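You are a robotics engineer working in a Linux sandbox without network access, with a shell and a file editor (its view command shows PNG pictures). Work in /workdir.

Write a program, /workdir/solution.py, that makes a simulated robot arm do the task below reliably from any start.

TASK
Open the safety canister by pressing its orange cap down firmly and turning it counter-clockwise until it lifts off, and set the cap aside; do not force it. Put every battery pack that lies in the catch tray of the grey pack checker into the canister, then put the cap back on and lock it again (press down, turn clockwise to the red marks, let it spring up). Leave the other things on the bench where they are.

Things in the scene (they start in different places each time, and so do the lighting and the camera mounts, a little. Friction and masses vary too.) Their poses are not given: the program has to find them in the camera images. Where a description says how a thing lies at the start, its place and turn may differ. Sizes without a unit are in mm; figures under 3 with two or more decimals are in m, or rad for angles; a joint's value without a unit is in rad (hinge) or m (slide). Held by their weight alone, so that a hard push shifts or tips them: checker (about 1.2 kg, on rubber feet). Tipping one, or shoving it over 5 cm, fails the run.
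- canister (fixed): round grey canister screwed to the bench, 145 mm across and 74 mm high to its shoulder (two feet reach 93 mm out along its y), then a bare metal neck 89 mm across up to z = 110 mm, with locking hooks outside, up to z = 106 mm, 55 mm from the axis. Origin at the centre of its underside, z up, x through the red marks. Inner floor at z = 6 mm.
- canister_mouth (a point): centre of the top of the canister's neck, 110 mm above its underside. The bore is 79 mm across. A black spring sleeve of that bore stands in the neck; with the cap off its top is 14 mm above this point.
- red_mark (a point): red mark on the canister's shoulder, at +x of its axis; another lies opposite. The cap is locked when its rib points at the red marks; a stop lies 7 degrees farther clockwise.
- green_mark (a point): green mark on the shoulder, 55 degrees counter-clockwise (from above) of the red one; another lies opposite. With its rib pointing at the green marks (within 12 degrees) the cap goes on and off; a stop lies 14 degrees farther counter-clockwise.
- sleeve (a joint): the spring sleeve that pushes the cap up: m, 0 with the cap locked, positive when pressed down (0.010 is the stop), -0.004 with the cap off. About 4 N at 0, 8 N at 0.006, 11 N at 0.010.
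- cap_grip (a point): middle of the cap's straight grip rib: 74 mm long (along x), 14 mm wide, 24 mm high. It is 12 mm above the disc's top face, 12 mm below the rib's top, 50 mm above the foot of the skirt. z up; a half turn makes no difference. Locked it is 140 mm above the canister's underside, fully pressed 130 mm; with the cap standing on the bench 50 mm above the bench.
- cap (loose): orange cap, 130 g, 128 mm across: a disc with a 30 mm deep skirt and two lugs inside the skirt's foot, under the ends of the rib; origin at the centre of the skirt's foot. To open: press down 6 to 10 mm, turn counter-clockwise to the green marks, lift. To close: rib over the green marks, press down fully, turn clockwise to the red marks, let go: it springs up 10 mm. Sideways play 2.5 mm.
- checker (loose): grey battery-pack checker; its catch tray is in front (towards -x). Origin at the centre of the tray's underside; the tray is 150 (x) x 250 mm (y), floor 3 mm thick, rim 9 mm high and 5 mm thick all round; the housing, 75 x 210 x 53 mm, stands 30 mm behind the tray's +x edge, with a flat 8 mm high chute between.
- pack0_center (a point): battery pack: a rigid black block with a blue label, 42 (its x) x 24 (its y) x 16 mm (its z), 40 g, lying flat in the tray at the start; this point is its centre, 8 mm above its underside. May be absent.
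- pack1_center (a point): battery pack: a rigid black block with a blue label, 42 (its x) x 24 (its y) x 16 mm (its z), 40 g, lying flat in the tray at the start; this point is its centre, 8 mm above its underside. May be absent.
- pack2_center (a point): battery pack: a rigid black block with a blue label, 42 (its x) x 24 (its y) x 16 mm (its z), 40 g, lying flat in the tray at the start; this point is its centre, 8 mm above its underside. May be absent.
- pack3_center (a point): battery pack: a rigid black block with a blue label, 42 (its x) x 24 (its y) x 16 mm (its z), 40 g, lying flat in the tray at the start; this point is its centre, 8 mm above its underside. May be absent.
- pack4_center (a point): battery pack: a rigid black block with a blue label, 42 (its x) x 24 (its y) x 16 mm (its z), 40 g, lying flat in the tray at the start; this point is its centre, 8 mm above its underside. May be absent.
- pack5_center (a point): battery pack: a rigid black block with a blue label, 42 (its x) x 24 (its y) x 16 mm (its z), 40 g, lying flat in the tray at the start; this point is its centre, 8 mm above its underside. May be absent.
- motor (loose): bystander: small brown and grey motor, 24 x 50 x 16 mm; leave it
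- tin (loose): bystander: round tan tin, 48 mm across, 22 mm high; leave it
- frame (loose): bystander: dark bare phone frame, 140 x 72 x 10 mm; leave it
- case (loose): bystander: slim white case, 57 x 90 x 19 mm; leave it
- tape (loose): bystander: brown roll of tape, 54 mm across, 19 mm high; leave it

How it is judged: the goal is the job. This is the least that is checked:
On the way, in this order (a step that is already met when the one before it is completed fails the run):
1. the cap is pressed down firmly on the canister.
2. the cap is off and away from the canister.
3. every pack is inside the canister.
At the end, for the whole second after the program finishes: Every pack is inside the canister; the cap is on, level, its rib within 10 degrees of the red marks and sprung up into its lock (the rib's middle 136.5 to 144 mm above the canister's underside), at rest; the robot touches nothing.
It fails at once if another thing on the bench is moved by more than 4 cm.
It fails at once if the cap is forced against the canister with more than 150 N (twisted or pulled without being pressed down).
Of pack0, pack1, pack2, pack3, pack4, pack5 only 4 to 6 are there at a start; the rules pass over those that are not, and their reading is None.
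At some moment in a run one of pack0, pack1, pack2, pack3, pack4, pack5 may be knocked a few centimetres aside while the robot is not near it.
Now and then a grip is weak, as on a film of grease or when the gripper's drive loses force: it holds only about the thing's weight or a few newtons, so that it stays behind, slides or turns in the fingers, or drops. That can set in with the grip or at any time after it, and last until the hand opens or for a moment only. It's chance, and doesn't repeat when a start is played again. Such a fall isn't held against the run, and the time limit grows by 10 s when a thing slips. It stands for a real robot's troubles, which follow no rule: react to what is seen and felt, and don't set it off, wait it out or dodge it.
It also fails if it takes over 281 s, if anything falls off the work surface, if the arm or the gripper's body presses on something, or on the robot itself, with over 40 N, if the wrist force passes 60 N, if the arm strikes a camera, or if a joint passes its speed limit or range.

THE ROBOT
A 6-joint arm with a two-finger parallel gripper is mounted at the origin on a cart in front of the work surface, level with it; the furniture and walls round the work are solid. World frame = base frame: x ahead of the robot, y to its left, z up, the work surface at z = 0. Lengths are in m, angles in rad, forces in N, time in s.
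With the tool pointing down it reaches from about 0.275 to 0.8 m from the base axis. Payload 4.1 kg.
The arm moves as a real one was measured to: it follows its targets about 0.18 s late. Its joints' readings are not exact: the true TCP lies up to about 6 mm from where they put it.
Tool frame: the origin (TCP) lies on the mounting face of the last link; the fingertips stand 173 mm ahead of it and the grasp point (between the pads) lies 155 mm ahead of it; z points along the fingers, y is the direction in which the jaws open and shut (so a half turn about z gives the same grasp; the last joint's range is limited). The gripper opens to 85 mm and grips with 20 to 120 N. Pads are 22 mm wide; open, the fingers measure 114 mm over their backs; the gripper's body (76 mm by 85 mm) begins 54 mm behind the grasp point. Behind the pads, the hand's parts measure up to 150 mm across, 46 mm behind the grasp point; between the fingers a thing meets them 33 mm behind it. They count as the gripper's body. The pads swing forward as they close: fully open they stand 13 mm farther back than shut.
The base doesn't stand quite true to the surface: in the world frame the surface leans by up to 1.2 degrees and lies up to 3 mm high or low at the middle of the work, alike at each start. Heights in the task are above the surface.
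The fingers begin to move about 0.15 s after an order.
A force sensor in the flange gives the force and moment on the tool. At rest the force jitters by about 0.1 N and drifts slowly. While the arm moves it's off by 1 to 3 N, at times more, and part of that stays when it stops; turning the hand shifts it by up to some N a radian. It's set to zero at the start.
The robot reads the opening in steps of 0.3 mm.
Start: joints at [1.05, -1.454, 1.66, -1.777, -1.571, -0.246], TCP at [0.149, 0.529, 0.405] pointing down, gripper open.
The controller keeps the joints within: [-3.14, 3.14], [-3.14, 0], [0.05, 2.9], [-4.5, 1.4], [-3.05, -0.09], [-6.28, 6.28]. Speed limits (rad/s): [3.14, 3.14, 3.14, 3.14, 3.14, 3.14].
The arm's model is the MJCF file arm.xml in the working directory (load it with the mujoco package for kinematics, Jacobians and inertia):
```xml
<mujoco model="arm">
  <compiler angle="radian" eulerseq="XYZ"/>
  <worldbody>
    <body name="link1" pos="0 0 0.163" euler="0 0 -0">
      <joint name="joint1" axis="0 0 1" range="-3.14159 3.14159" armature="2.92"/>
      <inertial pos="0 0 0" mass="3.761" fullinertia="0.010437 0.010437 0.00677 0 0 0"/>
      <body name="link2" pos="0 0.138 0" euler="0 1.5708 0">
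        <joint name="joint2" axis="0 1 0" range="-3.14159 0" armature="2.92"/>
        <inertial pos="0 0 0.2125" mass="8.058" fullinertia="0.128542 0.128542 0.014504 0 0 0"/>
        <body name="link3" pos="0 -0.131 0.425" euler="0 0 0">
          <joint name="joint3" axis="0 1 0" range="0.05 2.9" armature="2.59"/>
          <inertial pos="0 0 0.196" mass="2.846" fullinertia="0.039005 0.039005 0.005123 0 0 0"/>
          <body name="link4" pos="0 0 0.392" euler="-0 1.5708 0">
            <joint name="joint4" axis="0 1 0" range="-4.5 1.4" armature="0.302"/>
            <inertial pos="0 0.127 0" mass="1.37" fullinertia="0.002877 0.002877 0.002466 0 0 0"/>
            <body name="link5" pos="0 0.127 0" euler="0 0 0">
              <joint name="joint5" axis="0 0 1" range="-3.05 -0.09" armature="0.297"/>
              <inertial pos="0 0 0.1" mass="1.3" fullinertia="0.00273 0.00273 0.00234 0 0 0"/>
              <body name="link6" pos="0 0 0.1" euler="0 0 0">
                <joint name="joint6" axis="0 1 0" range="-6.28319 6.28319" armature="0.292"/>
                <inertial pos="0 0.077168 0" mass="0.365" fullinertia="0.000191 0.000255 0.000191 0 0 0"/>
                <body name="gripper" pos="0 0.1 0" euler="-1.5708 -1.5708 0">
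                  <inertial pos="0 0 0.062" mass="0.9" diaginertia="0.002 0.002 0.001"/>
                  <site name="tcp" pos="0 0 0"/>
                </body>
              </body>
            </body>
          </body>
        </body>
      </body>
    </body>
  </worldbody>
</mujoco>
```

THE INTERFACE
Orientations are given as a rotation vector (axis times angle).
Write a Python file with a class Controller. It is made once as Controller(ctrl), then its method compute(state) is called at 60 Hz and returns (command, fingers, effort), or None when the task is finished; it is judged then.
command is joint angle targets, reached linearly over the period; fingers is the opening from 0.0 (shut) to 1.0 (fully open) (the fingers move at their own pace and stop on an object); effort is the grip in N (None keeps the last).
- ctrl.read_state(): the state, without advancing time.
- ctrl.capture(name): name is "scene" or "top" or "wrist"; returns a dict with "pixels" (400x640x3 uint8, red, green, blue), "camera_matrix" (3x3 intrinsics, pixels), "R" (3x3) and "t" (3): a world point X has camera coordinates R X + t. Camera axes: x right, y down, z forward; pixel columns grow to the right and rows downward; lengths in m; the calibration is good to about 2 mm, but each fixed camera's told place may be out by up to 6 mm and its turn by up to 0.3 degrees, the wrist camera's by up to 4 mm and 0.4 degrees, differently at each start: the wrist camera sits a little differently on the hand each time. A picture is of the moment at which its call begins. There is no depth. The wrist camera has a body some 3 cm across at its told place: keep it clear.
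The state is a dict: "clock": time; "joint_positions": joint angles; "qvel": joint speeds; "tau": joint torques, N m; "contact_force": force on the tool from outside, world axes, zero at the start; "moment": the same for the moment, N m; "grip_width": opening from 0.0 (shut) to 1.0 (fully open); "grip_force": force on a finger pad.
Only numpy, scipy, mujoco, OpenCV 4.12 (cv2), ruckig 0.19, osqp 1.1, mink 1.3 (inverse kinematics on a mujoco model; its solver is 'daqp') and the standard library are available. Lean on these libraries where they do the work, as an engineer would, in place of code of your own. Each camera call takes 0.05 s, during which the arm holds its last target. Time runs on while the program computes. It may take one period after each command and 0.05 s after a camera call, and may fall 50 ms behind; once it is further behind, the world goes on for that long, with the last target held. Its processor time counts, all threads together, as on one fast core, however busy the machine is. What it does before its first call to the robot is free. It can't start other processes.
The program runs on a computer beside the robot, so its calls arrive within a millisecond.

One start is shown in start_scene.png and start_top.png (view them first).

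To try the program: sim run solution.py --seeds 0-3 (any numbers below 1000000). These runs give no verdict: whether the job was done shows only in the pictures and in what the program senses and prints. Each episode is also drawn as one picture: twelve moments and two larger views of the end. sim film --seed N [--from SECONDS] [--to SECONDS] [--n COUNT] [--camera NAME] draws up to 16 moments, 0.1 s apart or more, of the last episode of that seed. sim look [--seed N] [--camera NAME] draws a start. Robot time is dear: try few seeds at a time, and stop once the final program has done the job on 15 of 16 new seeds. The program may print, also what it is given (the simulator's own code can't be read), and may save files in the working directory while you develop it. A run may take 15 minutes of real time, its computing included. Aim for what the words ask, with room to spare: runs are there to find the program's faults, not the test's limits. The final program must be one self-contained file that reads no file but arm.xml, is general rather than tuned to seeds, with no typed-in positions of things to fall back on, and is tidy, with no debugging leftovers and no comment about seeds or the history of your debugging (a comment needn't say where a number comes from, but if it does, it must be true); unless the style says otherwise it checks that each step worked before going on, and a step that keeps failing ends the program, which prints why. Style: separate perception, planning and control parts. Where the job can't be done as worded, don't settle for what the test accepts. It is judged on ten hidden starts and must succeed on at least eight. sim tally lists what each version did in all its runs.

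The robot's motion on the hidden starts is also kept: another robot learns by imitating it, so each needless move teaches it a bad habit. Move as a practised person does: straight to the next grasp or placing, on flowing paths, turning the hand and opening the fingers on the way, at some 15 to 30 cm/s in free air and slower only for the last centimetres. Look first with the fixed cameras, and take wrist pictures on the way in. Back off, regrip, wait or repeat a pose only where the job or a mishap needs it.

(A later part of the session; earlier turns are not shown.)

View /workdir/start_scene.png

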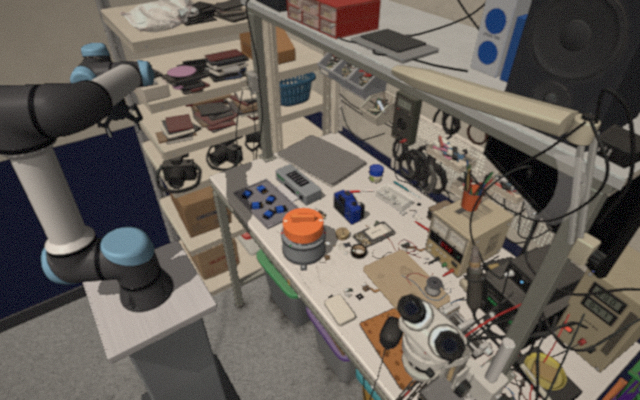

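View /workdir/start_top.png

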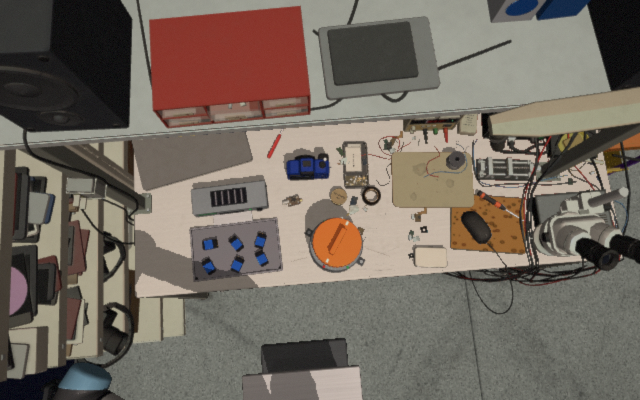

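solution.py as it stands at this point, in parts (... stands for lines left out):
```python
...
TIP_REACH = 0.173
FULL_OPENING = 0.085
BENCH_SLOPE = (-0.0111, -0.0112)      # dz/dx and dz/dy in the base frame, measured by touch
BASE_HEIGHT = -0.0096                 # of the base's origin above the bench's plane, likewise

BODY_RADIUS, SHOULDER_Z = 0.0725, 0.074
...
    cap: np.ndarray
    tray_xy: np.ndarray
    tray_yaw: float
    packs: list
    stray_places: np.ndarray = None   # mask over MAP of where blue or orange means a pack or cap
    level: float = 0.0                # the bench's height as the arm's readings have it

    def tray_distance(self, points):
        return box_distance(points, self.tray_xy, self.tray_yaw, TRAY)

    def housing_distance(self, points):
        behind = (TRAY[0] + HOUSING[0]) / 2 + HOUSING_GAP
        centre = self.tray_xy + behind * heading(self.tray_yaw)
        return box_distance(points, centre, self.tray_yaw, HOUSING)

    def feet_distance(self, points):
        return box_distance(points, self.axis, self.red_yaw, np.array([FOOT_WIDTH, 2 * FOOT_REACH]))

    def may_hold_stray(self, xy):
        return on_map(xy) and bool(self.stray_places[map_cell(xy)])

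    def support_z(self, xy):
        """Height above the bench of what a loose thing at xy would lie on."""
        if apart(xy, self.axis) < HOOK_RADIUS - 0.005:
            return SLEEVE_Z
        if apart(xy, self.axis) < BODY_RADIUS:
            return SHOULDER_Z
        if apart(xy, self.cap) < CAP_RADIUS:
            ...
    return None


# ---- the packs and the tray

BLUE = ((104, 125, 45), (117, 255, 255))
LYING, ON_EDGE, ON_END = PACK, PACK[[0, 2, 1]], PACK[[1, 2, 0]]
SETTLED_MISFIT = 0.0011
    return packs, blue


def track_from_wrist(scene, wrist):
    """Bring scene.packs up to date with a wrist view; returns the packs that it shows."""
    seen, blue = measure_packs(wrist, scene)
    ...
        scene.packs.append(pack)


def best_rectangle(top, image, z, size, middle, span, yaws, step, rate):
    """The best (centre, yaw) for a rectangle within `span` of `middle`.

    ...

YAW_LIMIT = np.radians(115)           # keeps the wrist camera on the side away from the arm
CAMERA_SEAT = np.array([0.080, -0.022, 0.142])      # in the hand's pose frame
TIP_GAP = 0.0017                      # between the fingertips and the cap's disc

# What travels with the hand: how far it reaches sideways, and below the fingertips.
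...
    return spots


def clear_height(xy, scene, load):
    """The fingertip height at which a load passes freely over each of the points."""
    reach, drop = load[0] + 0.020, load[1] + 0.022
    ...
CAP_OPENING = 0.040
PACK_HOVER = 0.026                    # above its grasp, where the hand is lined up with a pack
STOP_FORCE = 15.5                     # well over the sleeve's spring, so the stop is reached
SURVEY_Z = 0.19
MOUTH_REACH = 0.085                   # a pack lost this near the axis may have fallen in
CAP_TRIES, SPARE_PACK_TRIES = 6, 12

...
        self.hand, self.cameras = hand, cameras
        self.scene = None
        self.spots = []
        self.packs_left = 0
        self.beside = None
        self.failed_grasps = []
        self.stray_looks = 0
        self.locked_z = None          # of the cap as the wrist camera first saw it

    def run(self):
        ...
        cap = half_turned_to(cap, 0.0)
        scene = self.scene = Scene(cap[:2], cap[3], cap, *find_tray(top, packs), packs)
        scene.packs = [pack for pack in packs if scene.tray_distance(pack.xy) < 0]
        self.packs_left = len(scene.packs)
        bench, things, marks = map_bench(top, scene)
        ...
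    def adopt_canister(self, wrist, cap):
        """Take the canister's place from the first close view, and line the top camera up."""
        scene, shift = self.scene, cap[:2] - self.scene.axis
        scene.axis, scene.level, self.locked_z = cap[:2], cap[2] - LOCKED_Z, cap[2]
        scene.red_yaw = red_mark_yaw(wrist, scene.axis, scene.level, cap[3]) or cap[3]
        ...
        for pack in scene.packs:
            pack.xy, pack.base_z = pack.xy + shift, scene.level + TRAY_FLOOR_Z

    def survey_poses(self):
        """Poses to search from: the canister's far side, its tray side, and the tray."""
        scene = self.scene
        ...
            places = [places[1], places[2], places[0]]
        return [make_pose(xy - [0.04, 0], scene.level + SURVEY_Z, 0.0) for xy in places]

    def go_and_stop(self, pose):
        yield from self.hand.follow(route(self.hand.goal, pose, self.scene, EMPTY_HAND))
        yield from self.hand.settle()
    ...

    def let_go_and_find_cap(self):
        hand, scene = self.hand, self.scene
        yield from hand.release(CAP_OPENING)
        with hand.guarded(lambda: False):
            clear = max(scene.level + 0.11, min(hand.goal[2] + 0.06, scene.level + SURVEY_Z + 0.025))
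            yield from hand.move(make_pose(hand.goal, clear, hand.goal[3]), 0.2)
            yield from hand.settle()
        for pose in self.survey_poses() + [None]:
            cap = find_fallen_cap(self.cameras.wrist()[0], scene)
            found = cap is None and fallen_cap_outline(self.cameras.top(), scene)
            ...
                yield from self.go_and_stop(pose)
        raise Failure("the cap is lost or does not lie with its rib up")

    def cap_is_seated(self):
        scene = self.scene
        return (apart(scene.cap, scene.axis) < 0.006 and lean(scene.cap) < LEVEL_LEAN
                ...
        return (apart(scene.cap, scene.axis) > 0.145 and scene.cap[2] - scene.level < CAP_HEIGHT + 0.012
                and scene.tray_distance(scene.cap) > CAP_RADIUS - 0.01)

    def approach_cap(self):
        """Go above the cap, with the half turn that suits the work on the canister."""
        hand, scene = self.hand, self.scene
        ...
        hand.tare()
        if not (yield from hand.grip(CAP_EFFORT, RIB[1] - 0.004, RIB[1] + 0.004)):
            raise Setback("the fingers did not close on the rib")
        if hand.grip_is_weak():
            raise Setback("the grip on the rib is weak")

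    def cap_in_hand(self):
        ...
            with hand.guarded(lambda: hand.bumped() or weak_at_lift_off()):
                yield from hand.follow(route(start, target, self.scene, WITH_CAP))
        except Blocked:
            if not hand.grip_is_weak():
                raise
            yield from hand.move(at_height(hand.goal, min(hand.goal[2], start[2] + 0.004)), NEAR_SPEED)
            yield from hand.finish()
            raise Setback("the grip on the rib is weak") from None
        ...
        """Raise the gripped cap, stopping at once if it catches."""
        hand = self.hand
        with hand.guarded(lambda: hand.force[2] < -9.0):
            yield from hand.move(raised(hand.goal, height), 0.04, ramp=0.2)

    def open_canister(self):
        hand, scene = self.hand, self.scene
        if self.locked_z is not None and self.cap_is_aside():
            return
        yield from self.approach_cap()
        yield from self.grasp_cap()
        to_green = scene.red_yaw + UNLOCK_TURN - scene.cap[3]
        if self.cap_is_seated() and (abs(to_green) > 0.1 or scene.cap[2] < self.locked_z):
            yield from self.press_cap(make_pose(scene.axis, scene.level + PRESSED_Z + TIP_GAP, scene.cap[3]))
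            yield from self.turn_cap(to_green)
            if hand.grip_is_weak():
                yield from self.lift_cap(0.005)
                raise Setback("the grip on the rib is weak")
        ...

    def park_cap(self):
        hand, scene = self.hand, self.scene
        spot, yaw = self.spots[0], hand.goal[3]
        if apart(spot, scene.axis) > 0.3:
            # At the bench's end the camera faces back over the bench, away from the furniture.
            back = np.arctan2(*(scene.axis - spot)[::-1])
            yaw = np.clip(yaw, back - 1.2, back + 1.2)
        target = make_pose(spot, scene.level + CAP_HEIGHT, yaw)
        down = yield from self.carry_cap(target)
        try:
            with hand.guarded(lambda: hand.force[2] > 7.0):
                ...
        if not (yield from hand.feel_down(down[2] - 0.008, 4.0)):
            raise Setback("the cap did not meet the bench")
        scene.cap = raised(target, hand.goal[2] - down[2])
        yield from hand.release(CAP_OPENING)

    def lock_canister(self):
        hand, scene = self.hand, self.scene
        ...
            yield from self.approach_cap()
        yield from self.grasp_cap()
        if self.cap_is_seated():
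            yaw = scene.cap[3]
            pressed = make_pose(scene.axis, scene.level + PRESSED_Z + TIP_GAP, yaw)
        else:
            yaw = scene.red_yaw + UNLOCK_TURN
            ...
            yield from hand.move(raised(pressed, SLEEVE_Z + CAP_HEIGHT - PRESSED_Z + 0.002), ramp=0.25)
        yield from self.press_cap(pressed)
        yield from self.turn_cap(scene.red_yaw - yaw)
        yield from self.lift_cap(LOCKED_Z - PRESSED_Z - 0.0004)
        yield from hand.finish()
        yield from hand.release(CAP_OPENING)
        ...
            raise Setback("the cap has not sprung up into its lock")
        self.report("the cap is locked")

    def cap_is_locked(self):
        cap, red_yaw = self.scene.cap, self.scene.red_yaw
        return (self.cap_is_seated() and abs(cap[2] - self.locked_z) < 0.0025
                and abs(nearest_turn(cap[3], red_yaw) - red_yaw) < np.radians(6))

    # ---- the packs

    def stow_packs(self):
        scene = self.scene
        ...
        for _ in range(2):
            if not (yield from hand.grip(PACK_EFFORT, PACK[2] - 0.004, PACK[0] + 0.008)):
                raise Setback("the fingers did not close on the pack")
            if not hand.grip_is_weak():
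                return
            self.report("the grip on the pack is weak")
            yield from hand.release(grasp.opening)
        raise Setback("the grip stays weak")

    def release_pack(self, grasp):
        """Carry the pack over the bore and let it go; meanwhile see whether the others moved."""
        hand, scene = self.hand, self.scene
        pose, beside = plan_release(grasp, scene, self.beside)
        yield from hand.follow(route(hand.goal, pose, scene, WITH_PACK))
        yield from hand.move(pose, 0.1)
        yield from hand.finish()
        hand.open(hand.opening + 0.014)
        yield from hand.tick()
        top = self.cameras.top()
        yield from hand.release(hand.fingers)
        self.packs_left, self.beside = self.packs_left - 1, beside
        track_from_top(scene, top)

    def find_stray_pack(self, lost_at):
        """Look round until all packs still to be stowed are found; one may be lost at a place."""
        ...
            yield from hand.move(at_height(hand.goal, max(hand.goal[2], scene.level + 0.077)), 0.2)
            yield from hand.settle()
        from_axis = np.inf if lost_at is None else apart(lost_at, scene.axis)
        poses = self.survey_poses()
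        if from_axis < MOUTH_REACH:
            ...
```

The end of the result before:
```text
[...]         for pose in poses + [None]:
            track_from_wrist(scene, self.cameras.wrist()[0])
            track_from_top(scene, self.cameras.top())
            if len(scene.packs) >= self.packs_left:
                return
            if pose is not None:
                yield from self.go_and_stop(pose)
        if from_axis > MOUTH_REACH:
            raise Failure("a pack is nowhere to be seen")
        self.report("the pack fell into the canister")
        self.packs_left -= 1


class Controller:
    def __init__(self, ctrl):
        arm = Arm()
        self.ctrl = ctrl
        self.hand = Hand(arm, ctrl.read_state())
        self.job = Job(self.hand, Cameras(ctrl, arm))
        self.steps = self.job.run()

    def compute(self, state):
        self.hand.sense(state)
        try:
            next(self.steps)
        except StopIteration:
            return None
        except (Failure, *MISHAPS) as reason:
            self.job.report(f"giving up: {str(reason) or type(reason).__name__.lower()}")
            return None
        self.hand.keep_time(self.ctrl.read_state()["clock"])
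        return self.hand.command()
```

```bash
cd /workdir; python - <<'E'
s=open('solution.py').read()
def rep(a,b):
    global s
    assert s.count(a)==1,(s.count(a),a); s=s.replace(a,b)
def between(a,b,new):
    global s
    i=s.index(a);j=s.index(b,i);s=s[:i]+new+s[j:]
# --- tracking
between("def track_from_wrist","def best_rectangle",'''def merge_packs(scene, seen, unseen, new):
    """Set scene.packs; where there are too many, a pack in a new place is an unseen one, moved."""
    for pack in new:
        moved = min(unseen, key=lambda old: apart(old.xy, pack.xy), default=None)
        if moved and apart(moved.xy, pack.xy) < 0.08 and len(seen) + len(unseen) > scene.packs_left:
            unseen.remove(moved)
    scene.packs = seen + unseen


def unmatched(packs, others):
    return [pack for pack in packs if all(apart(pack.xy, other.xy) > 0.016 for other in others)]


def track_from_wrist(scene, wrist):
    """Bring scene.packs up to date with a wrist view; returns the packs that it shows."""
    seen, blue = measure_packs(wrist, scene)
    seen = [pack for pack in seen if scene.may_hold_stray(pack.xy)]

    def may_still_be_there(pack):
        top = with_z(pack.xy + 0.006 * RING[::8], pack.base_z + pack.size[2])
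        sight = np.linspace(top.mean(axis=0), wrist.origin, 30)[1:]
        return (wrist.covers(wrist.project(top)).any() or wrist.sample(blue, top[None]).any()
                or any(point[2] < scene.level + scene.support_z(point[:2]) for point in sight))

    unseen = list(filter(may_still_be_there, unmatched(scene.packs, seen)))
    merge_packs(scene, seen, unseen, unmatched(seen, scene.packs))
    return seen


def track_from_top(scene, top):
    """Add to scene.packs those that the top view shows in new places."""
    mouth = top.on_plane(top.project(np.r_[scene.axis, SLEEVE_Z]), TRAY_FLOOR_Z + PACK[2])
    seen = [pack for pack in find_packs(top)
            if scene.may_hold_stray(pack.xy) and apart(pack.xy, mouth) > BORE_RADIUS + 0.008]
    new, unseen = unmatched(seen, scene.packs), unmatched(scene.packs, seen)
    for pack in new:
        pack.base_z = scene.level + scene.support_z(pack.xy)
    merge_packs(scene, [pack for pack in scene.packs if pack not in unseen] + new, unseen, new)


''')
rep("        self.packs_left = 0\n","")
s=s.replace("self.packs_left","scene.packs_left")
rep("    packs: list\n","    packs: list                       # those known to be outside the canister\n    packs_left: int = 0               # how many are still to go in\n")
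# --- cap state on the scene
between("    def cap_is_seated(self)","    def approach_cap","")
between("    def cap_is_locked(self)","    # ---- the packs\n\n    def stow","")
s=s.replace("self.cap_is_","scene.cap_is_").replace("self.locked_z","scene.locked_z")
rep("        scene.locked_z = None          # of the cap as the wrist camera first saw it\n","")
rep('''arm's readings have it
''','''arm's readings have it
    locked_z: float = None            # the cap's height as the wrist camera first saw it

    def cap_turn(self):
        """The rib's angle counter-clockwise from the red marks."""
        return nearest_turn(self.cap[3] - self.red_yaw, UNLOCK_TURN / 2)

    def cap_is_seated(self):
        """Whether the cap is down over the neck with its lugs between their stops."""
        return (apart(self.cap, self.axis) < 0.006 and lean(self.cap) < LEVEL_LEAN
                and self.cap[2] - self.level < LOOSE_Z + 0.008
                and np.radians(-11) < self.cap_turn() < UNLOCK_TURN + np.radians(18))

    def cap_is_locked(self):
        return (self.cap_is_seated() and abs(self.cap[2] - self.locked_z) < 0.0025
                and abs(self.cap_turn()) < np.radians(6))

    def cap_is_aside(self):
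        return (apart(self.cap, self.axis) > 0.145 and self.cap[2] - self.level < CAP_HEIGHT + 0.012
                and self.tray_distance(self.cap) > CAP_RADIUS - 0.01)
''')
rep("if scene.locked_z is not None and scene.cap_is_aside():","if scene.cap_is_aside():")
between("        to_green = scene.red_yaw","            if hand.grip_is_weak():\n                yield from self.lift_cap(0.005)",'''        to_green = UNLOCK_TURN - scene.cap_turn()
        if scene.cap_is_seated() and (abs(to_green) > 0.1 or scene.cap[2] < scene.locked_z):
            yield from self.press_cap(raised(pressed_cap(scene, scene.cap[3]), TIP_GAP))
            yield from self.turn_cap(to_green)
''')
between("            yaw = scene.cap[3]\n","        yield from self.lift_cap(LOCKED_Z",'''            turn, pressed = scene.cap_turn(), raised(pressed_cap(scene, scene.cap[3]), TIP_GAP)
        else:
            turn = UNLOCK_TURN
            pressed = yield from self.carry_cap(pressed_cap(scene, scene.red_yaw + turn))
            above_sleeve = raised(pressed, SLEEVE_Z + CAP_HEIGHT + 0.002 - PRESSED_Z)
            yield from hand.move(above_sleeve, ramp=0.25)
        yield from self.press_cap(pressed)
        yield from self.turn_cap(-turn)
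''')
rep("        cap = measure_cap(self.cameras.wrist()[0], make_pose(scene.axis, scene.locked_z, scene.red_yaw), LEVEL)\n","        locked = make_pose(scene.axis, scene.locked_z, scene.red_yaw)\n        cap = measure_cap(self.cameras.wrist()[0], locked, LEVEL)\n")
rep("raised(hand.goal, height), 0.04, ramp=0.2)","raised(hand.goal, height), 0.025, ramp=0.15)")
rep("            if not hand.grip_is_weak():\n                raise\n","            if not weak_at_lift_off():\n                raise\n")
# --- planning helpers
between("    def survey_poses","    def go_and_stop","")
s=s.replace("self.survey_poses()","survey_poses(scene, hand.goal)")
between("        spot, yaw = self.spots[0]","        down = yield from","        target = parked_cap(scene, self.spots[0], hand.goal[3])\n")
rep("def clear_height(",'''def parked_cap(scene, spot, yaw):
    """The cap's pose at a spot. Far off, the camera faces back, away from the furniture."""
    if apart(spot, scene.axis) > 0.3:
        back = np.arctan2(*(scene.axis - spot)[::-1])
        yaw = np.clip(yaw, back - 1.2, back + 1.2)
    return make_pose(spot, scene.level + CAP_HEIGHT, yaw)


def pressed_cap(scene, yaw):
    return make_pose(scene.axis, scene.level + PRESSED_Z, yaw)


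def survey_poses(scene, hand):
    """Poses to search from: both sides of the canister and the tray, the hand's side first."""
    aside = scene.axis - scene.tray_xy
    aside = 0.11 * aside / np.linalg.norm(aside)
    far, near = scene.axis + aside, scene.axis - aside
    on_tray_side = apart(hand, near) < apart(hand, scene.axis)
    places = [near, scene.tray_xy, far] if on_tray_side else [far, near, scene.tray_xy]
    return [make_pose(xy - [0.04, 0], scene.level + SURVEY_Z, 0.0) for xy in places]


def clear_height(''')
rep("SURVEY_Z = 0.19\nMOUTH","MOUTH");rep("TIP_GAP = 0.0017 ","SURVEY_Z = 0.19                       # the fingertips' height for looking round\nTIP_GAP = 0.0017 ")
# --- one way of letting go, with a top picture while the hand is still
rep('''        hand.open(hand.opening + 0.014)
        yield from hand.tick()
        top = self.cameras.top()
        yield from hand.release(hand.fingers)
        scene.packs_left, self.beside = scene.packs_left - 1, beside
        track_from_top(scene, top)
''','''        scene.packs_left, self.beside = scene.packs_left - 1, beside
        yield from self.release_and_look(hand.opening + 0.014)
''')
rep('let it go; meanwhile see whether the others moved."""','let it go."""')
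rep('''down[2])
        yield from hand.release(CAP_OPENING)
''','''down[2])
        yield from self.release_and_look(CAP_OPENING)
''')
rep("    def go_and_stop",'''    def release_and_look(self, opening):
        """Let go, and use the wait for the fingers to see whether a pack has moved."""
        self.hand.open(opening)
        yield from self.hand.tick()
        track_from_top(self.scene, self.cameras.top())
        yield from self.hand.release(opening)

    def go_and_stop''')
rep("# of the base's origin above the bench's plane, likewise","# of the base above the bench's plane; refined in Scene.level")
rep("        self.beside = None\n","        self.beside = None            # see plan_release\n")
open('solution.py','w').write(s)
E
awk 'length>104{print FILENAME":"FNR": "length}' solution.py; wc -l solution.py; python -m pyflakes solution.py 2>&1 | head -3; sed -n '1,/^# =* planning/p' solution.py
```

```text
solution.py:503: 109
solution.py:736: 111
solution.py:1615: 109
1694 solution.py
"""Open the safety canister, put the checker's battery packs into it and lock it again.

Parts: geometry and robot model, perception, planning, control, and the task that ties them
together. Units are m, rad, N and s. All poses are in the bench frame (the base frame turned so
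that z is normal to the bench) and are arrays (x, y, z, yaw, pitch, roll). The hand's pose is that
of the point between its shut fingertips, with its yaw along the tool's x axis; the cap's pose is
that of the middle of its disc's top face, with its yaw along the rib.
"""
from collections import deque
from contextlib import contextmanager
from dataclasses import dataclass
from itertools import product

import cv2
import mink
import mujoco
import numpy as np
import ruckig
from scipy.optimize import least_squares
from scipy.spatial.transform import Rotation

cv2.setNumThreads(1)

# ======================================================================== geometry and robot model

PERIOD = 1 / 60
CAPTURE_TIME = 0.05
ARM_LAG = 0.18
FINGER_LAG = 0.15
TIP_REACH = 0.173
FULL_OPENING = 0.085
BENCH_SLOPE = (-0.0111, -0.0112)      # dz/dx and dz/dy in the base frame, measured by touch
BASE_HEIGHT = -0.0096                 # of the base above the bench's plane; refined in Scene.level

BODY_RADIUS, SHOULDER_Z = 0.0725, 0.074
HOOK_RADIUS, SLEEVE_Z = 0.055, 0.124
BORE_RADIUS = 0.0395
FOOT_REACH, FOOT_WIDTH, FOOT_Z = 0.093, 0.020, 0.008
MARK_RADIUS = 0.068
UNLOCK_TURN = np.radians(55)

CAP_RADIUS, CAP_HEIGHT = 0.064, 0.038
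RIB = np.array([0.074, 0.014, 0.024])
TICK_RADIUS = 0.054                   # the white ticks on the disc, in line with the rib
LOCKED_Z, PRESSED_Z, LOOSE_Z = 0.128, 0.118, 0.132     # of the disc's top face
LEVEL_LEAN = 0.06                     # a cap that seems to lean less than this is taken as level

PACK = np.array([0.042, 0.024, 0.016])
LABEL_LENGTH, LABEL_SHIFT = 0.0225, 0.003              # the label is a band, a little off centre
TRAY = np.array([0.150, 0.250])
TRAY_FLOOR_Z, RIM_Z, RIM_WIDTH = 0.003, 0.009, 0.005
HOUSING, HOUSING_GAP = np.array([0.075, 0.210, 0.053]), 0.030
CASE = np.array([0.057, 0.090, 0.019])

POINT_DOWN = np.diag([1.0, -1.0, -1.0])
CUBE = np.array([[x, y, z] for x in (-0.5, 0.5) for y in (-0.5, 0.5) for z in (-0.5, 0.5)])


def make_pose(xy, z, yaw, pitch=0.0, roll=0.0):
    return np.array([xy[0], xy[1], z, yaw, pitch, roll])


def raised(pose, height):
    return pose + [0, 0, height, 0, 0, 0]


def at_height(pose, z):
    return raised(pose, z - pose[2])


def attitude(pose):
    return Rotation.from_euler("ZYX", pose[..., 3:]).as_matrix()


def pose_from(position, rotation, yaw):
    """The pose with this position and attitude whose yaw lies closest to the given one."""
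    angles = Rotation.from_matrix(rotation).as_euler("ZYX")
    return np.r_[position, nearest_turn(angles[0], yaw, 2 * np.pi), angles[1:]]


def half_turned_to(pose, yaw):
    """The pose or its half turn about its own z, whichever has its yaw closer to the given one."""
    turns = round((nearest_turn(pose[3], yaw) - pose[3]) / np.pi)
    return np.r_[pose[:3], pose[3] + turns * np.pi, pose[4:] * (-1) ** (turns % 2)]


def along_axis(pose, distance):
    """The pose moved along its own z."""
    return np.r_[pose[:3] + distance * attitude(pose)[:, 2], pose[3:]]


def lean(pose):
    return float(np.hypot(*pose[4:]))


def heading(yaw):
    return np.array([np.cos(yaw), np.sin(yaw)])


def turn2(yaw):
    c, s = np.cos(yaw), np.sin(yaw)
    return np.array([[c, -s], [s, c]])


def nearest_turn(angle, reference, period=np.pi):
    """The equivalent of `angle` that lies closest to `reference`."""
    return reference + (angle - reference + period / 2) % period - period / 2


def apart(a, b):
    """Horizontal distance."""
    return float(np.hypot(a[0] - b[0], a[1] - b[1]))


def box_distance(points, centre, yaw, size):
    """Signed horizontal distance from points to a rectangle."""
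    beyond = np.abs((points[..., :2] - centre) @ turn2(yaw)) - size[:2] / 2
    return np.linalg.norm(np.maximum(beyond, 0), axis=-1) + np.minimum(beyond.max(axis=-1), 0)


def with_z(xy, z):
    return np.concatenate([xy, np.full_like(xy[..., :1], z)], axis=-1)


def grid(xs, ys):
    return np.stack(np.meshgrid(xs, ys, indexing="ij"), axis=-1)


# The ground in front of the robot that it can reach, as a grid of (x, y).
MAP_STEP = 0.002
MAP = grid(np.arange(0.28, 0.80, MAP_STEP), np.arange(-0.52, 0.52, MAP_STEP))


def on_map(xy):
    return bool((MAP[0, 0] < xy).all() and (xy < MAP[-1, -1]).all() and np.linalg.norm(xy) < 0.8)


def map_cell(xy):
    return tuple(np.round((xy - MAP[0, 0]) / MAP_STEP).astype(int))


class Arm:
    """Kinematics between joint angles and the hand's pose."""

    def __init__(self):
        model = mujoco.MjModel.from_xml_path("arm.xml")
        self.sensed = mink.Configuration(model)
        self.planned = mink.Configuration(model)
        self.task = mink.FrameTask("tcp", "site", position_cost=1.0, orientation_cost=1.0)
        self.limits = [mink.ConfigurationLimit(model)]
        self.base_from_bench = Rotation.from_rotvec(
            [BENCH_SLOPE[1], -BENCH_SLOPE[0], 0]).as_matrix()

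    def to_bench(self, point):
        return self.base_from_bench.T @ point + [0, 0, BASE_HEIGHT]

    def flange(self, joints):
        """Position and rotation of the tool frame."""
        self.sensed.update(joints)
        frame = self.sensed.get_transform_frame_to_world("tcp", "site")
        return (self.to_bench(frame.translation()),
                self.base_from_bench.T @ frame.rotation().as_matrix())

    def hand_pose(self, joints):
        position, rotation = self.flange(joints)
        return pose_from(position + TIP_REACH * rotation[:, 2], rotation @ POINT_DOWN,
                         joints[0] - joints[5])

    def joints_for(self, pose, joints):
        """The joint angles near `joints` that give the hand this pose."""
        rotation = self.base_from_bench @ attitude(pose) @ POINT_DOWN
        position = self.base_from_bench @ raised(pose, -BASE_HEIGHT)[:3] - TIP_REACH * rotation[:, 2]
        self.task.set_target(
            mink.SE3.from_rotation_and_translation(mink.SO3.from_matrix(rotation), position))
        self.planned.update(joints)
        for _ in range(2):
            speed = mink.solve_ik(self.planned, [self.task], PERIOD, "daqp", damping=1e-8,
                                  limits=self.limits)
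            self.planned.integrate_inplace(speed, PERIOD)
        return self.planned.q.copy()


@dataclass(eq=False)
class Pack:
    """A pack seen outside the canister; `size` is its extent along its yaw, across it, and up."""
    xy: np.ndarray
    yaw: float
    size: np.ndarray
    base_z: float
    settled: bool = True              # whether it lies squarely on one of its faces


@dataclass
class Scene:
    """What is known about the bench."""
    axis: np.ndarray                  # the canister's
    red_yaw: float
    cap: np.ndarray
    tray_xy: np.ndarray
    tray_yaw: float
    packs: list                       # those known to be outside the canister
    packs_left: int = 0               # how many are still to go in
    stray_places: np.ndarray = None   # mask over MAP of where blue or orange means a pack or cap
    level: float = 0.0                # the bench's height as the arm's readings have it
    locked_z: float = None            # the cap's height as the wrist camera first saw it

    def cap_turn(self):
        """The rib's angle counter-clockwise from the red marks."""
        return nearest_turn(self.cap[3] - self.red_yaw, UNLOCK_TURN / 2)

    def cap_is_seated(self):
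        """Whether the cap is down over the neck with its lugs between their stops."""
        return (apart(self.cap, self.axis) < 0.006 and lean(self.cap) < LEVEL_LEAN
                and self.cap[2] - self.level < LOOSE_Z + 0.008
                and np.radians(-11) < self.cap_turn() < UNLOCK_TURN + np.radians(18))

    def cap_is_locked(self):
        return (self.cap_is_seated() and abs(self.cap[2] - self.locked_z) < 0.0025
                and abs(self.cap_turn()) < np.radians(6))

    def cap_is_aside(self):
        return (apart(self.cap, self.axis) > 0.145 and self.cap[2] - self.level < CAP_HEIGHT + 0.012
                and self.tray_distance(self.cap) > CAP_RADIUS - 0.01)

    def tray_distance(self, points):
        return box_distance(points, self.tray_xy, self.tray_yaw, TRAY)

    def housing_distance(self, points):
        behind = (TRAY[0] + HOUSING[0]) / 2 + HOUSING_GAP
        centre = self.tray_xy + behind * heading(self.tray_yaw)
        return box_distance(points, centre, self.tray_yaw, HOUSING)

    def feet_distance(self, points):
        return box_distance(points, self.axis, self.red_yaw, np.array([FOOT_WIDTH, 2 * FOOT_REACH]))

    def may_hold_stray(self, xy):
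        return on_map(xy) and bool(self.stray_places[map_cell(xy)])

    def support_z(self, xy):
        """Height above the bench of what a loose thing at xy would lie on."""
        if apart(xy, self.axis) < HOOK_RADIUS - 0.005:
            return SLEEVE_Z
        if apart(xy, self.axis) < BODY_RADIUS:
            return SHOULDER_Z
        if apart(xy, self.cap) < CAP_RADIUS:
            return self.cap[2] - self.level
        if self.housing_distance(xy) < 0:
            return HOUSING[2]
        return TRAY_FLOOR_Z if self.tray_distance(xy) < 0 else 0.0


# ====================================================================================== perception

class View:
    """A picture and its camera's model; `hidden` marks the pixels that the hand may cover."""

    def __init__(self, pixels, matrix, rotation, origin):
        self.pixels, self.matrix, self.rotation, self.origin = pixels, matrix, rotation, origin
        self.hidden = np.ones(pixels.shape[:2], np.uint8)
        self.hidden[2:-2, 2:-2] = 0

    def project(self, points):
        rays = (points - self.origin) @ (self.matrix @ self.rotation).T
        return rays[..., :2] / rays[..., 2:]

    def on_plane(self, pixels, z):
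        """Where the rays through the pixels meet the horizontal plane at height z."""
        pixels = np.asarray(pixels, float)
        rays = np.concatenate([pixels, np.ones_like(pixels[..., :1])], axis=-1)
        rays = rays @ np.linalg.inv(self.matrix).T @ self.rotation
        return self.origin[:2] + rays[..., :2] * (z - self.origin[2]) / rays[..., 2:]

    def sample(self, image, points):
        """Values of an image at a two-dimensional array of points in space."""
        return cv2.remap(image, self.project(points).astype(np.float32), None, cv2.INTER_LINEAR)

    def covers(self, pixels):
        u, v = np.round(pixels).astype(int).T
        rows, columns = self.hidden.shape
        return self.hidden[np.clip(v, 0, rows - 1), np.clip(u, 0, columns - 1)] > 0

    def pixel_size(self, point):
        return ((point - self.origin) @ self.rotation[2]) / self.matrix[0, 0]


def square(size):
    return np.ones((size, size), np.uint8)


def outlines(mask):
    return cv2.findContours(mask, cv2.RETR_EXTERNAL, cv2.CHAIN_APPROX_NONE)[0]


def colour_mask(view, low, high):
    return cv2.inRange(cv2.cvtColor(view.pixels, cv2.COLOR_RGB2HSV), low, high)


COMPASS = heading(np.linspace(0, 2 * np.pi, 48, endpoint=False))


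def extents(outline):
    """How far a pixel outline reaches in each COMPASS direction, and its pixels that do so."""
    reach = outline @ COMPASS
    return reach.max(axis=0) + 0.4, outline[reach.argmax(axis=0)]


# ---- the wrist camera's seat on the hand

def pad_edges():
    """Points on the outlines of the open pads' black faces in the tool frame, with tangents."""
    near, far, inner, outer, corner, tip = 0.011, -0.011, 0.0425, 0.0443, 0.157, 0.160
    lines = [((near, -outer, 0.127), (near, -outer, 0.153), 10),
             ((near, -outer + 0.0004, corner), (near, -inner - 0.0006, corner), 4),
             ((0.005, -inner, tip), (-0.005, -inner, tip), 6),
             ((far, -inner, 0.153), (far, -inner, 0.127), 10),
             ((near, outer, 0.153), (near, outer, 0.127), 10),
             ((near, inner + 0.0006, corner), (near, outer - 0.0004, corner), 4),
             ((-0.005, inner, tip), (0.005, inner, tip), 6),
             ((far, inner, 0.142), (far, inner, 0.153), 6)]
    points = np.vstack([np.linspace(a, b, n) for a, b, n in lines])
    tangents = np.vstack([np.tile(np.subtract(b, a), (n, 1)) for a, b, n in lines])
    return points, tangents


def reseated(view, error):
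    """The view with its camera shifted by error[:3] and turned by error[3:]."""
    return View(view.pixels, view.matrix, cv2.Rodrigues(error[3:])[0] @ view.rotation,
                view.origin + error[:3])


def calibrate_wrist(view):
    """The wrist camera's mounting error, from a view (in the tool frame) of the open pads."""
    shade = cv2.GaussianBlur(log_shade(view), (0, 0), 0.6)
    points, tangents = pad_edges()
    edge = view.project(points)
    along = view.project(points + 0.01 * tangents) - edge
    normal = along[:, ::-1] * [1, -1] / np.linalg.norm(along, axis=1, keepdims=True)

    def contrast(pixels, reach):
        outside, inside = (cv2.remap(shade, (pixels + side * reach * normal).astype(np.float32),
                                     None, cv2.INTER_LINEAR) for side in (1, -1))
        return outside - inside

    shifts = grid(np.arange(-18, 19), np.arange(-18, 19)).reshape(-1, 1, 2)
    votes = np.clip(contrast(edge + shifts, 1.5), -0.6, 0.6)
    for pad in (points[:, 1] < 0, points[:, 1] > 0):
        edge[pad] += shifts[votes[:, pad].sum(axis=1).argmax()]
    steps = np.linspace(-3, 3, 25)[:, None]
    for _ in range(2):
        weight = np.maximum(contrast(edge + steps[..., None] * normal, 0.7), 1e-3) ** 3
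        found = edge + normal * ((weight * steps).sum(axis=0) / weight.sum(axis=0))[:, None]
        fit = least_squares(
            lambda e: np.r_[((reseated(view, e).project(points) - found) * normal).sum(axis=1),
                            e[:3] / 0.005, e[3:] / 0.004],
            np.zeros(6), x_scale=0.001, loss="soft_l1", f_scale=0.5, ftol=1e-4)
        edge = reseated(view, fit.x).project(points)
    return fit.x if np.median(np.abs(fit.fun)) < 1.0 else None


def hide_fingers(view, flange, rotation, opening):
    """Mark in a wrist view where the fingers and their links can be."""
    inner = opening / 2
    tip = TIP_REACH - 0.013 * (opening / FULL_OPENING) ** 3
    parts = [((0, inner + 0.004, tip - 0.019), (0.025, 0.011, 0.041)),
             ((0, inner + 0.009, tip - 0.032), (0.018, 0.016, 0.040)),
             ((0, inner + 0.018, tip - 0.058), (0.040, 0.038, 0.036))]
    for centre, size in parts:
        for side in (1, -1):
            corners = flange + ((centre + CUBE * size) * [1, side, 1]) @ rotation.T
            hull = cv2.convexHull(np.round(view.project(corners)).astype(np.int32))
            cv2.fillConvexPoly(view.hidden, hull, 1)
< truncated lines 376-506 >
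...pixels)
    mask = colour_mask(wrist, (100, 125, 0), (122, 255, 255)) & cv2.inRange(cv2.subtract(blue, red), 14, 255)
    return cv2.medianBlur(mask, 3)


def darkness(view, points):
    """Mean of minus the log brightness over each row of points."""
    values = view.sample(view.pixels, points).max(axis=-1).astype(float)
    return -np.log(values + 15).mean(axis=-1)


def black_ends(view, label_xy, z, yaws):
    """For each yaw, how well the picture shows a pack's black ends there, the long one ahead."""
    ends = grid([-0.015, 0.0145, 0.018, 0.0215], [-0.005, 0, 0.005]).reshape(-1, 2)
    turns = np.array([turn2(yaw).T for yaw in yaws])
    return darkness(view, with_z(label_xy + ends @ turns, z))


def long_end_yaw(view, label_xy, yaw, base_z, height):
    """The yaw or its opposite: the way from the label in which the black body reaches farther."""
    def edge(way, reach):
        faces_camera = (view.origin[:2] - label_xy) @ heading(way) > reach
        rows = grid(reach + np.array([-0.003, -0.002, 0.001, 0.002]), np.linspace(-0.006, 0.006, 7))
        dark = darkness(view, with_z(label_xy + rows @ turn2(way).T,
                                     base_z + (0.001 if faces_camera else height - 0.001)))
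        return np.clip(dark @ [1, 1, -1, -1], -1.0, 1.0)

    long, short = PACK[0] / 2 + LABEL_SHIFT, PACK[0] / 2 - LABEL_SHIFT
    return max((yaw, yaw + np.pi), key=lambda way: edge(way, long) + edge(way + np.pi, short))


def find_packs(top):
    """Rough poses of the packs within reach in the top view, taking them to lie flat."""
    packs, z = [], TRAY_FLOOR_Z + PACK[2]
    yaws = np.radians(np.arange(0, 360, 5))
    _, _, stats, centres = cv2.connectedComponentsWithStats(colour_mask(top, *BLUE))
    for stat, centre in zip(stats[1:], centres[1:]):
        xy = top.on_plane(centre, z)
        share = stat[cv2.CC_STAT_AREA] * top.pixel_size(np.r_[xy, z]) ** 2 / LABEL_LENGTH ** 2
        if 0.4 < share < 2.05 and on_map(xy):
            score = black_ends(top, xy, z, yaws)
            yaw = yaws[sum(np.roll(score, k) for k in range(-3, 4)).argmax()]
            packs.append(Pack(xy + LABEL_SHIFT * heading(yaw), yaw, LYING, TRAY_FLOOR_Z))
    return packs


def fit_label(view, reach, xy, yaw, size, base_z):
    """Fit the visible part of a pack's label to an outline: (x, y, yaw) and the error."""
    length_axis = int(size.argmax())
    band = size.copy()
    band[length_axis] = LABEL_LENGTH
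    centre = np.r_[xy, base_z + size[2] / 2]
    eye = (view.origin - centre) @ attitude(make_pose(xy, 0, yaw))
    facing = np.where(np.arange(3) == length_axis, 0, np.abs(eye) - band / 2) / np.linalg.norm(eye)

    def fit_faces(axes):
        corners = CUBE[(CUBE * eye > 0)[:, axes].any(axis=1)] * band

        def misfit(values):
            flat = values[:2] + corners[:, :2] @ turn2(values[2]).T
            return (view.project(np.c_[flat, centre[2] + corners[:, 2]]) @ COMPASS).max(axis=0) - reach

        fit = least_squares(misfit, np.r_[xy, yaw], method="lm", ftol=1e-3)
        return fit.x, (fit.fun.std() + abs(fit.fun.mean()) / 2) * view.pixel_size(centre)

    # A face that is seen nearly edge-on may or may not show.
    choices = {tuple(np.flatnonzero(facing > least)) for least in (0.0, 0.25)} - {()}
    return min((fit_faces(list(axes)) for axes in choices), key=lambda fit: fit[1],
               default=(None, np.inf))


def measure_pack(wrist, outline, scene):
    """The pack whose label has this outline in a wrist view, or None if it is no pack's."""
    middle = outline.mean(axis=0)
    for base in sorted({SLEEVE_Z, SHOULDER_Z, HOUSING[2], CAP_HEIGHT, TRAY_FLOOR_Z, 0.0},
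                       reverse=True):
        base_z = scene.level + base
        xy = wrist.on_plane(middle, base_z + PACK[2])
        if scene.support_z(xy) > base - 0.002:
            pack = fit_pack(wrist, outline, base_z)
            if pack is not None and (pack.settled or base < RIM_Z):
                return pack
    return None


def fit_pack(wrist, outline, base_z):
    reach, _ = extents(outline)
    top = wrist.on_plane(outline, base_z + PACK[2]).astype(np.float32)
    xy, sides, angle = cv2.minAreaRect(top)
    if not 0.018 < max(sides) < 0.050:
        return None
    yaws = np.radians(angle + np.arange(0, 360, 90))
    yaw = yaws[black_ends(wrist, np.array(xy), base_z + PACK[2], yaws).argmax()]
    fits = []
    for size, turn in ((LYING, 0), (ON_EDGE, 0), (ON_END, 0), (ON_END, np.pi / 2)):
        fits.append((*fit_label(wrist, reach, xy, yaw + turn, size, base_z), size))
        if fits[-1][1] < SETTLED_MISFIT:
            break
    else:
        fits = fits[:2]
    values, error, size = min(fits, key=lambda fit: fit[1])
    if error > 0.005:
        return None
    xy, yaw = values[:2], values[2]
    if size is not ON_END:
        yaw = long_end_yaw(wrist, xy, yaw, base_z, size[2])
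        xy = xy + LABEL_SHIFT * heading(yaw)
    return Pack(xy, yaw, size, base_z, settled=error < SETTLED_MISFIT)


def measure_packs(wrist, scene):
    """The packs outside the canister that a wrist view shows whole, and its mask of blue."""
    blue = label_mask(wrist)
    packs = []
    for outline in outlines(blue):
        points = outline[:, 0].astype(float)
        if not 150 < cv2.contourArea(outline) < 9000:
            continue
        in_bore = np.linalg.norm(wrist.on_plane(points, scene.level + SLEEVE_Z) - scene.axis, axis=1)
        if in_bore.max() < BORE_RADIUS + 0.003:
            continue
        pack = measure_pack(wrist, cv2.convexHull(outline)[:, 0].astype(float), scene)
        # Next to a finger or the picture's edge only a clean fit shows that nothing is hidden.
        if pack and (pack.settled and pack.size is LYING or not wrist.covers(points).any()):
            packs.append(pack)
    return packs, blue


def merge_packs(scene, seen, unseen, new):
    """Set scene.packs; where there are too many, a pack in a new place is an unseen one, moved."""
    for pack in new:
        moved = min(unseen, key=lambda old: apart(old.xy, pack.xy), default=None)
        if moved and apart(moved.xy, pack.xy) < 0.08 and len(seen) + len(unseen) > scene.packs_left:
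            unseen.remove(moved)
    scene.packs = seen + unseen


def unmatched(packs, others):
    return [pack for pack in packs if all(apart(pack.xy, other.xy) > 0.016 for other in others)]


def track_from_wrist(scene, wrist):
    """Bring scene.packs up to date with a wrist view; returns the packs that it shows."""
    seen, blue = measure_packs(wrist, scene)
    seen = [pack for pack in seen if scene.may_hold_stray(pack.xy)]

    def may_still_be_there(pack):
        top = with_z(pack.xy + 0.006 * RING[::8], pack.base_z + pack.size[2])
        sight = np.linspace(top.mean(axis=0), wrist.origin, 30)[1:]
        return (wrist.covers(wrist.project(top)).any() or wrist.sample(blue, top[None]).any()
                or any(point[2] < scene.level + scene.support_z(point[:2]) for point in sight))

    unseen = list(filter(may_still_be_there, unmatched(scene.packs, seen)))
    merge_packs(scene, seen, unseen, unmatched(seen, scene.packs))
    return seen


def track_from_top(scene, top):
    """Add to scene.packs those that the top view shows in new places."""
    mouth = top.on_plane(top.project(np.r_[scene.axis, SLEEVE_Z]), TRAY_FLOOR_Z + PACK[2])
    seen = [pack for pack in find_packs(top)
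            if scene.may_hold_stray(pack.xy) and apart(pack.xy, mouth) > BORE_RADIUS + 0.008]
    new, unseen = unmatched(seen, scene.packs), unmatched(scene.packs, seen)
    for pack in new:
        pack.base_z = scene.level + scene.support_z(pack.xy)
    merge_packs(scene, [pack for pack in scene.packs if pack not in unseen] + new, unseen, new)


def best_rectangle(top, image, z, size, middle, span, yaws, step, rate):
    """The best (centre, yaw) for a rectangle within `span` of `middle`.

    rate(patch, rows, columns) scores each pixel of a level patch of the image as the centre of
    a rectangle that reaches so many rows and columns either way.
    """
    rows, columns = np.round(size[:2] / step / 2).astype(int)
    free = int(span / step)
    offsets = grid(np.arange(-free - rows, free + rows + 1) * step,
                   np.arange(-free - columns, free + columns + 1) * step).astype(np.float32)
    inner = np.s_[rows:-rows, columns:-columns]
    best = (-np.inf, None, None)
    for yaw in yaws:
        corners = np.float32([[0, 0], [0, 100], [100, 0], [100, 100]])
        flat = middle + (offsets[0, 0] + corners[:, ::-1] * step) @ turn2(yaw).T
        warp = cv2.getPerspectiveTransform(top.project(with_z(flat, z)).astype(np.float32), corners)
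        score = rate(cv2.warpPerspective(image, warp, offsets.shape[1::-1]), rows, columns)[inner]
        if score.max() > best[0]:
            offset = offsets[inner][np.unravel_index(score.argmax(), score.shape)]
            best = (score.max(), middle + turn2(yaw) @ offset, yaw)
    return best[1:]


def sides(down, across, rows, columns):
    """Means of `down` along a rectangle's two row sides and of `across` along the other two."""
    down, across = cv2.blur(down, (2 * columns + 1, 1)), cv2.blur(across, (1, 2 * rows + 1))
    return (np.roll(down, -rows, 0), np.roll(down, rows, 0),
            np.roll(across, -columns, 1), np.roll(across, columns, 1))


def log_shade(view):
    return np.log(view.pixels.mean(axis=2, dtype=np.float32) + 10)


def find_tray(top, packs):
    """Centre and yaw of the tray: a rectangle round the packs that is darker than the bench."""
    def rate(patch, rows, columns):
        slopes = (np.clip(cv2.Sobel(patch, -1, *d), -0.6, 0.6) for d in ((0, 1), (1, 0)))
        far, near, left, right = sides(*slopes, rows, columns)
        return far - near + left - right

    middle = np.median([pack.xy for pack in packs], axis=0)
    return best_rectangle(top, log_shade(top), RIM_Z, TRAY, middle, 0.11,
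                          np.radians(np.arange(-45, 45, 1.5)), 0.002, rate)


def find_case(top, near):
    """Centre and yaw of the white case, which on the white bench shows only by its outline."""
    shade = log_shade(top)
    lines = np.minimum(cv2.morphologyEx(shade, cv2.MORPH_BLACKHAT, np.ones((5, 5), np.uint8)), 0.2)
    bench = np.median(top.sample(shade, with_z(near + 0.13 * RING[None], 0.0)))
    marked = lines + 0.5 * np.maximum(bench - 0.25 - shade, 0)

    def rate(patch, rows, columns):
        line = cv2.dilate(patch[..., 0], np.ones((3, 3), np.uint8))
        inside = cv2.blur(patch[..., 1], (2 * columns - 5, 2 * rows - 5))
        edges = sides(line, line, rows, columns)
        return sum(edges) / 4 + np.minimum.reduce(edges) - 5 * inside

    return best_rectangle(top, cv2.merge([lines, marked]), CASE[2] / 2, CASE, near, 0.42,
                          np.radians(np.arange(0, 180, 7.5)), 0.003, rate)


# ---- free room on the bench

def map_bench(top, scene):
    """Masks over MAP: all behind the bench's front edge, the things there, and whatever is not plain bench."""
    colour = np.log(top.sample(top.pixels, with_z(MAP, 0.005)).astype(np.float32) + 10)
    shade = colour.mean(axis=2)
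    from_axis = np.linalg.norm(MAP - scene.axis, axis=2)
    around = (from_axis > FOOT_REACH) & (from_axis < 0.25)
    lit = around & (shade > np.percentile(shade[around], 60))
    relative = cv2.GaussianBlur(colour - np.median(colour[lit], axis=0), (0, 0), 1.0)
    dim, tint = -relative.mean(axis=2), np.ptp(relative, axis=2)
    plain = ((dim < 0.25) & (tint < 0.16)).astype(np.uint8)

    wide = cv2.morphologyEx(plain, cv2.MORPH_OPEN, square(9))
    front = int(np.percentile(wide.argmax(axis=0)[wide.any(axis=0)], 35))
    bench = np.zeros_like(plain)
    bench[front:] = 1

    # The canister's shadow is grey and joins the canister; small specks are flat litter.
    marks = (1 - plain) & bench
    _, labels = cv2.connectedComponents(cv2.morphologyEx(marks, cv2.MORPH_OPEN, square(9)))
    joined = np.isin(labels, labels[(from_axis < 0.03) & (labels > 0)]).astype(np.uint8)
    shadow = (cv2.dilate(joined, square(5)) > 0) & (dim < 1.1) & (tint < 0.2) & (from_axis < 0.2)
    things = cv2.morphologyEx(marks & ~shadow, cv2.MORPH_CLOSE, square(3))
    _, labels, stats, _ = cv2.connectedComponentsWithStats(things)
    things = (stats[:, cv2.CC_STAT_AREA] * MAP_STEP ** 2 > 0.0006)[labels] & (labels > 0)
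    things |= box_distance(MAP, *find_case(top, scene.axis), CASE) < 0.003
    return bench > 0, things, plain == 0


def map_stray_places(top, bench, scene):
    """The mask over MAP of the bench round the work, less other blue or orange things."""
    coloured = colour_mask(top, (95, 70, 25), (135, 255, 255)) | colour_mask(top, *ORANGE)
    coloured = top.sample(coloured, with_z(MAP, PACK[2]))
    coloured[(scene.tray_distance(MAP) < 0.01) | (np.linalg.norm(MAP - scene.axis, axis=2) < 0.1)] = 0
    coloured = cv2.morphologyEx(coloured, cv2.MORPH_CLOSE, square(7))
    coloured = cv2.morphologyEx(coloured, cv2.MORPH_OPEN, square(7))
    _, labels, stats, _ = cv2.connectedComponentsWithStats(coloured)
    large = (stats[:, cv2.CC_STAT_AREA] * MAP_STEP ** 2 > 0.002)[labels] & (labels > 0)
    near = (scene.tray_distance(MAP) < 0.09) | (np.linalg.norm(MAP - scene.axis, axis=2) < 0.3)
    return bench & near & (cv2.dilate(large.astype(np.uint8), square(25)) == 0)


class Cameras:
    """Pictures as views in the bench frame, with the cameras' mounting errors taken out."""

    def __init__(self, ctrl, arm):
        self.ctrl, self.arm = ctrl, arm
        self.wrist_error = np.zeros(6)        # in the tool frame
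        self.top_error = np.zeros(6)

    def told(self, name):
        shot = self.ctrl.capture(name)
        return View(shot["pixels"], shot["camera_matrix"], shot["R"] @ self.arm.base_from_bench,
                    self.arm.to_bench(-shot["R"].T @ shot["t"]))

    def top(self):
        return reseated(self.told("top"), self.top_error)

    def wrist(self):
        """The wrist view, and the hand's pose at its moment."""
        state = self.ctrl.read_state()
        flange, rotation = self.arm.flange(state["joint_positions"])
        error = np.r_[rotation @ self.wrist_error[:3], self.wrist_error[3:]]
        view = reseated(self.told("wrist"), error)
        hide_fingers(view, flange, rotation, state["grip_width"] * FULL_OPENING)
        return view, self.arm.hand_pose(state["joint_positions"])

    def calibrate(self):
        """Find the wrist camera's seat while the fingers are fully open; False if it fails."""
        flange, rotation = self.arm.flange(self.ctrl.read_state()["joint_positions"])
        view = self.told("wrist")
        error = calibrate_wrist(View(view.pixels, view.matrix, view.rotation @ rotation,
                                     rotation.T @ (view.origin - flange)))
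        if error is not None:
            self.wrist_error = error
        return error is not None


# ======================================================================================== planning
```

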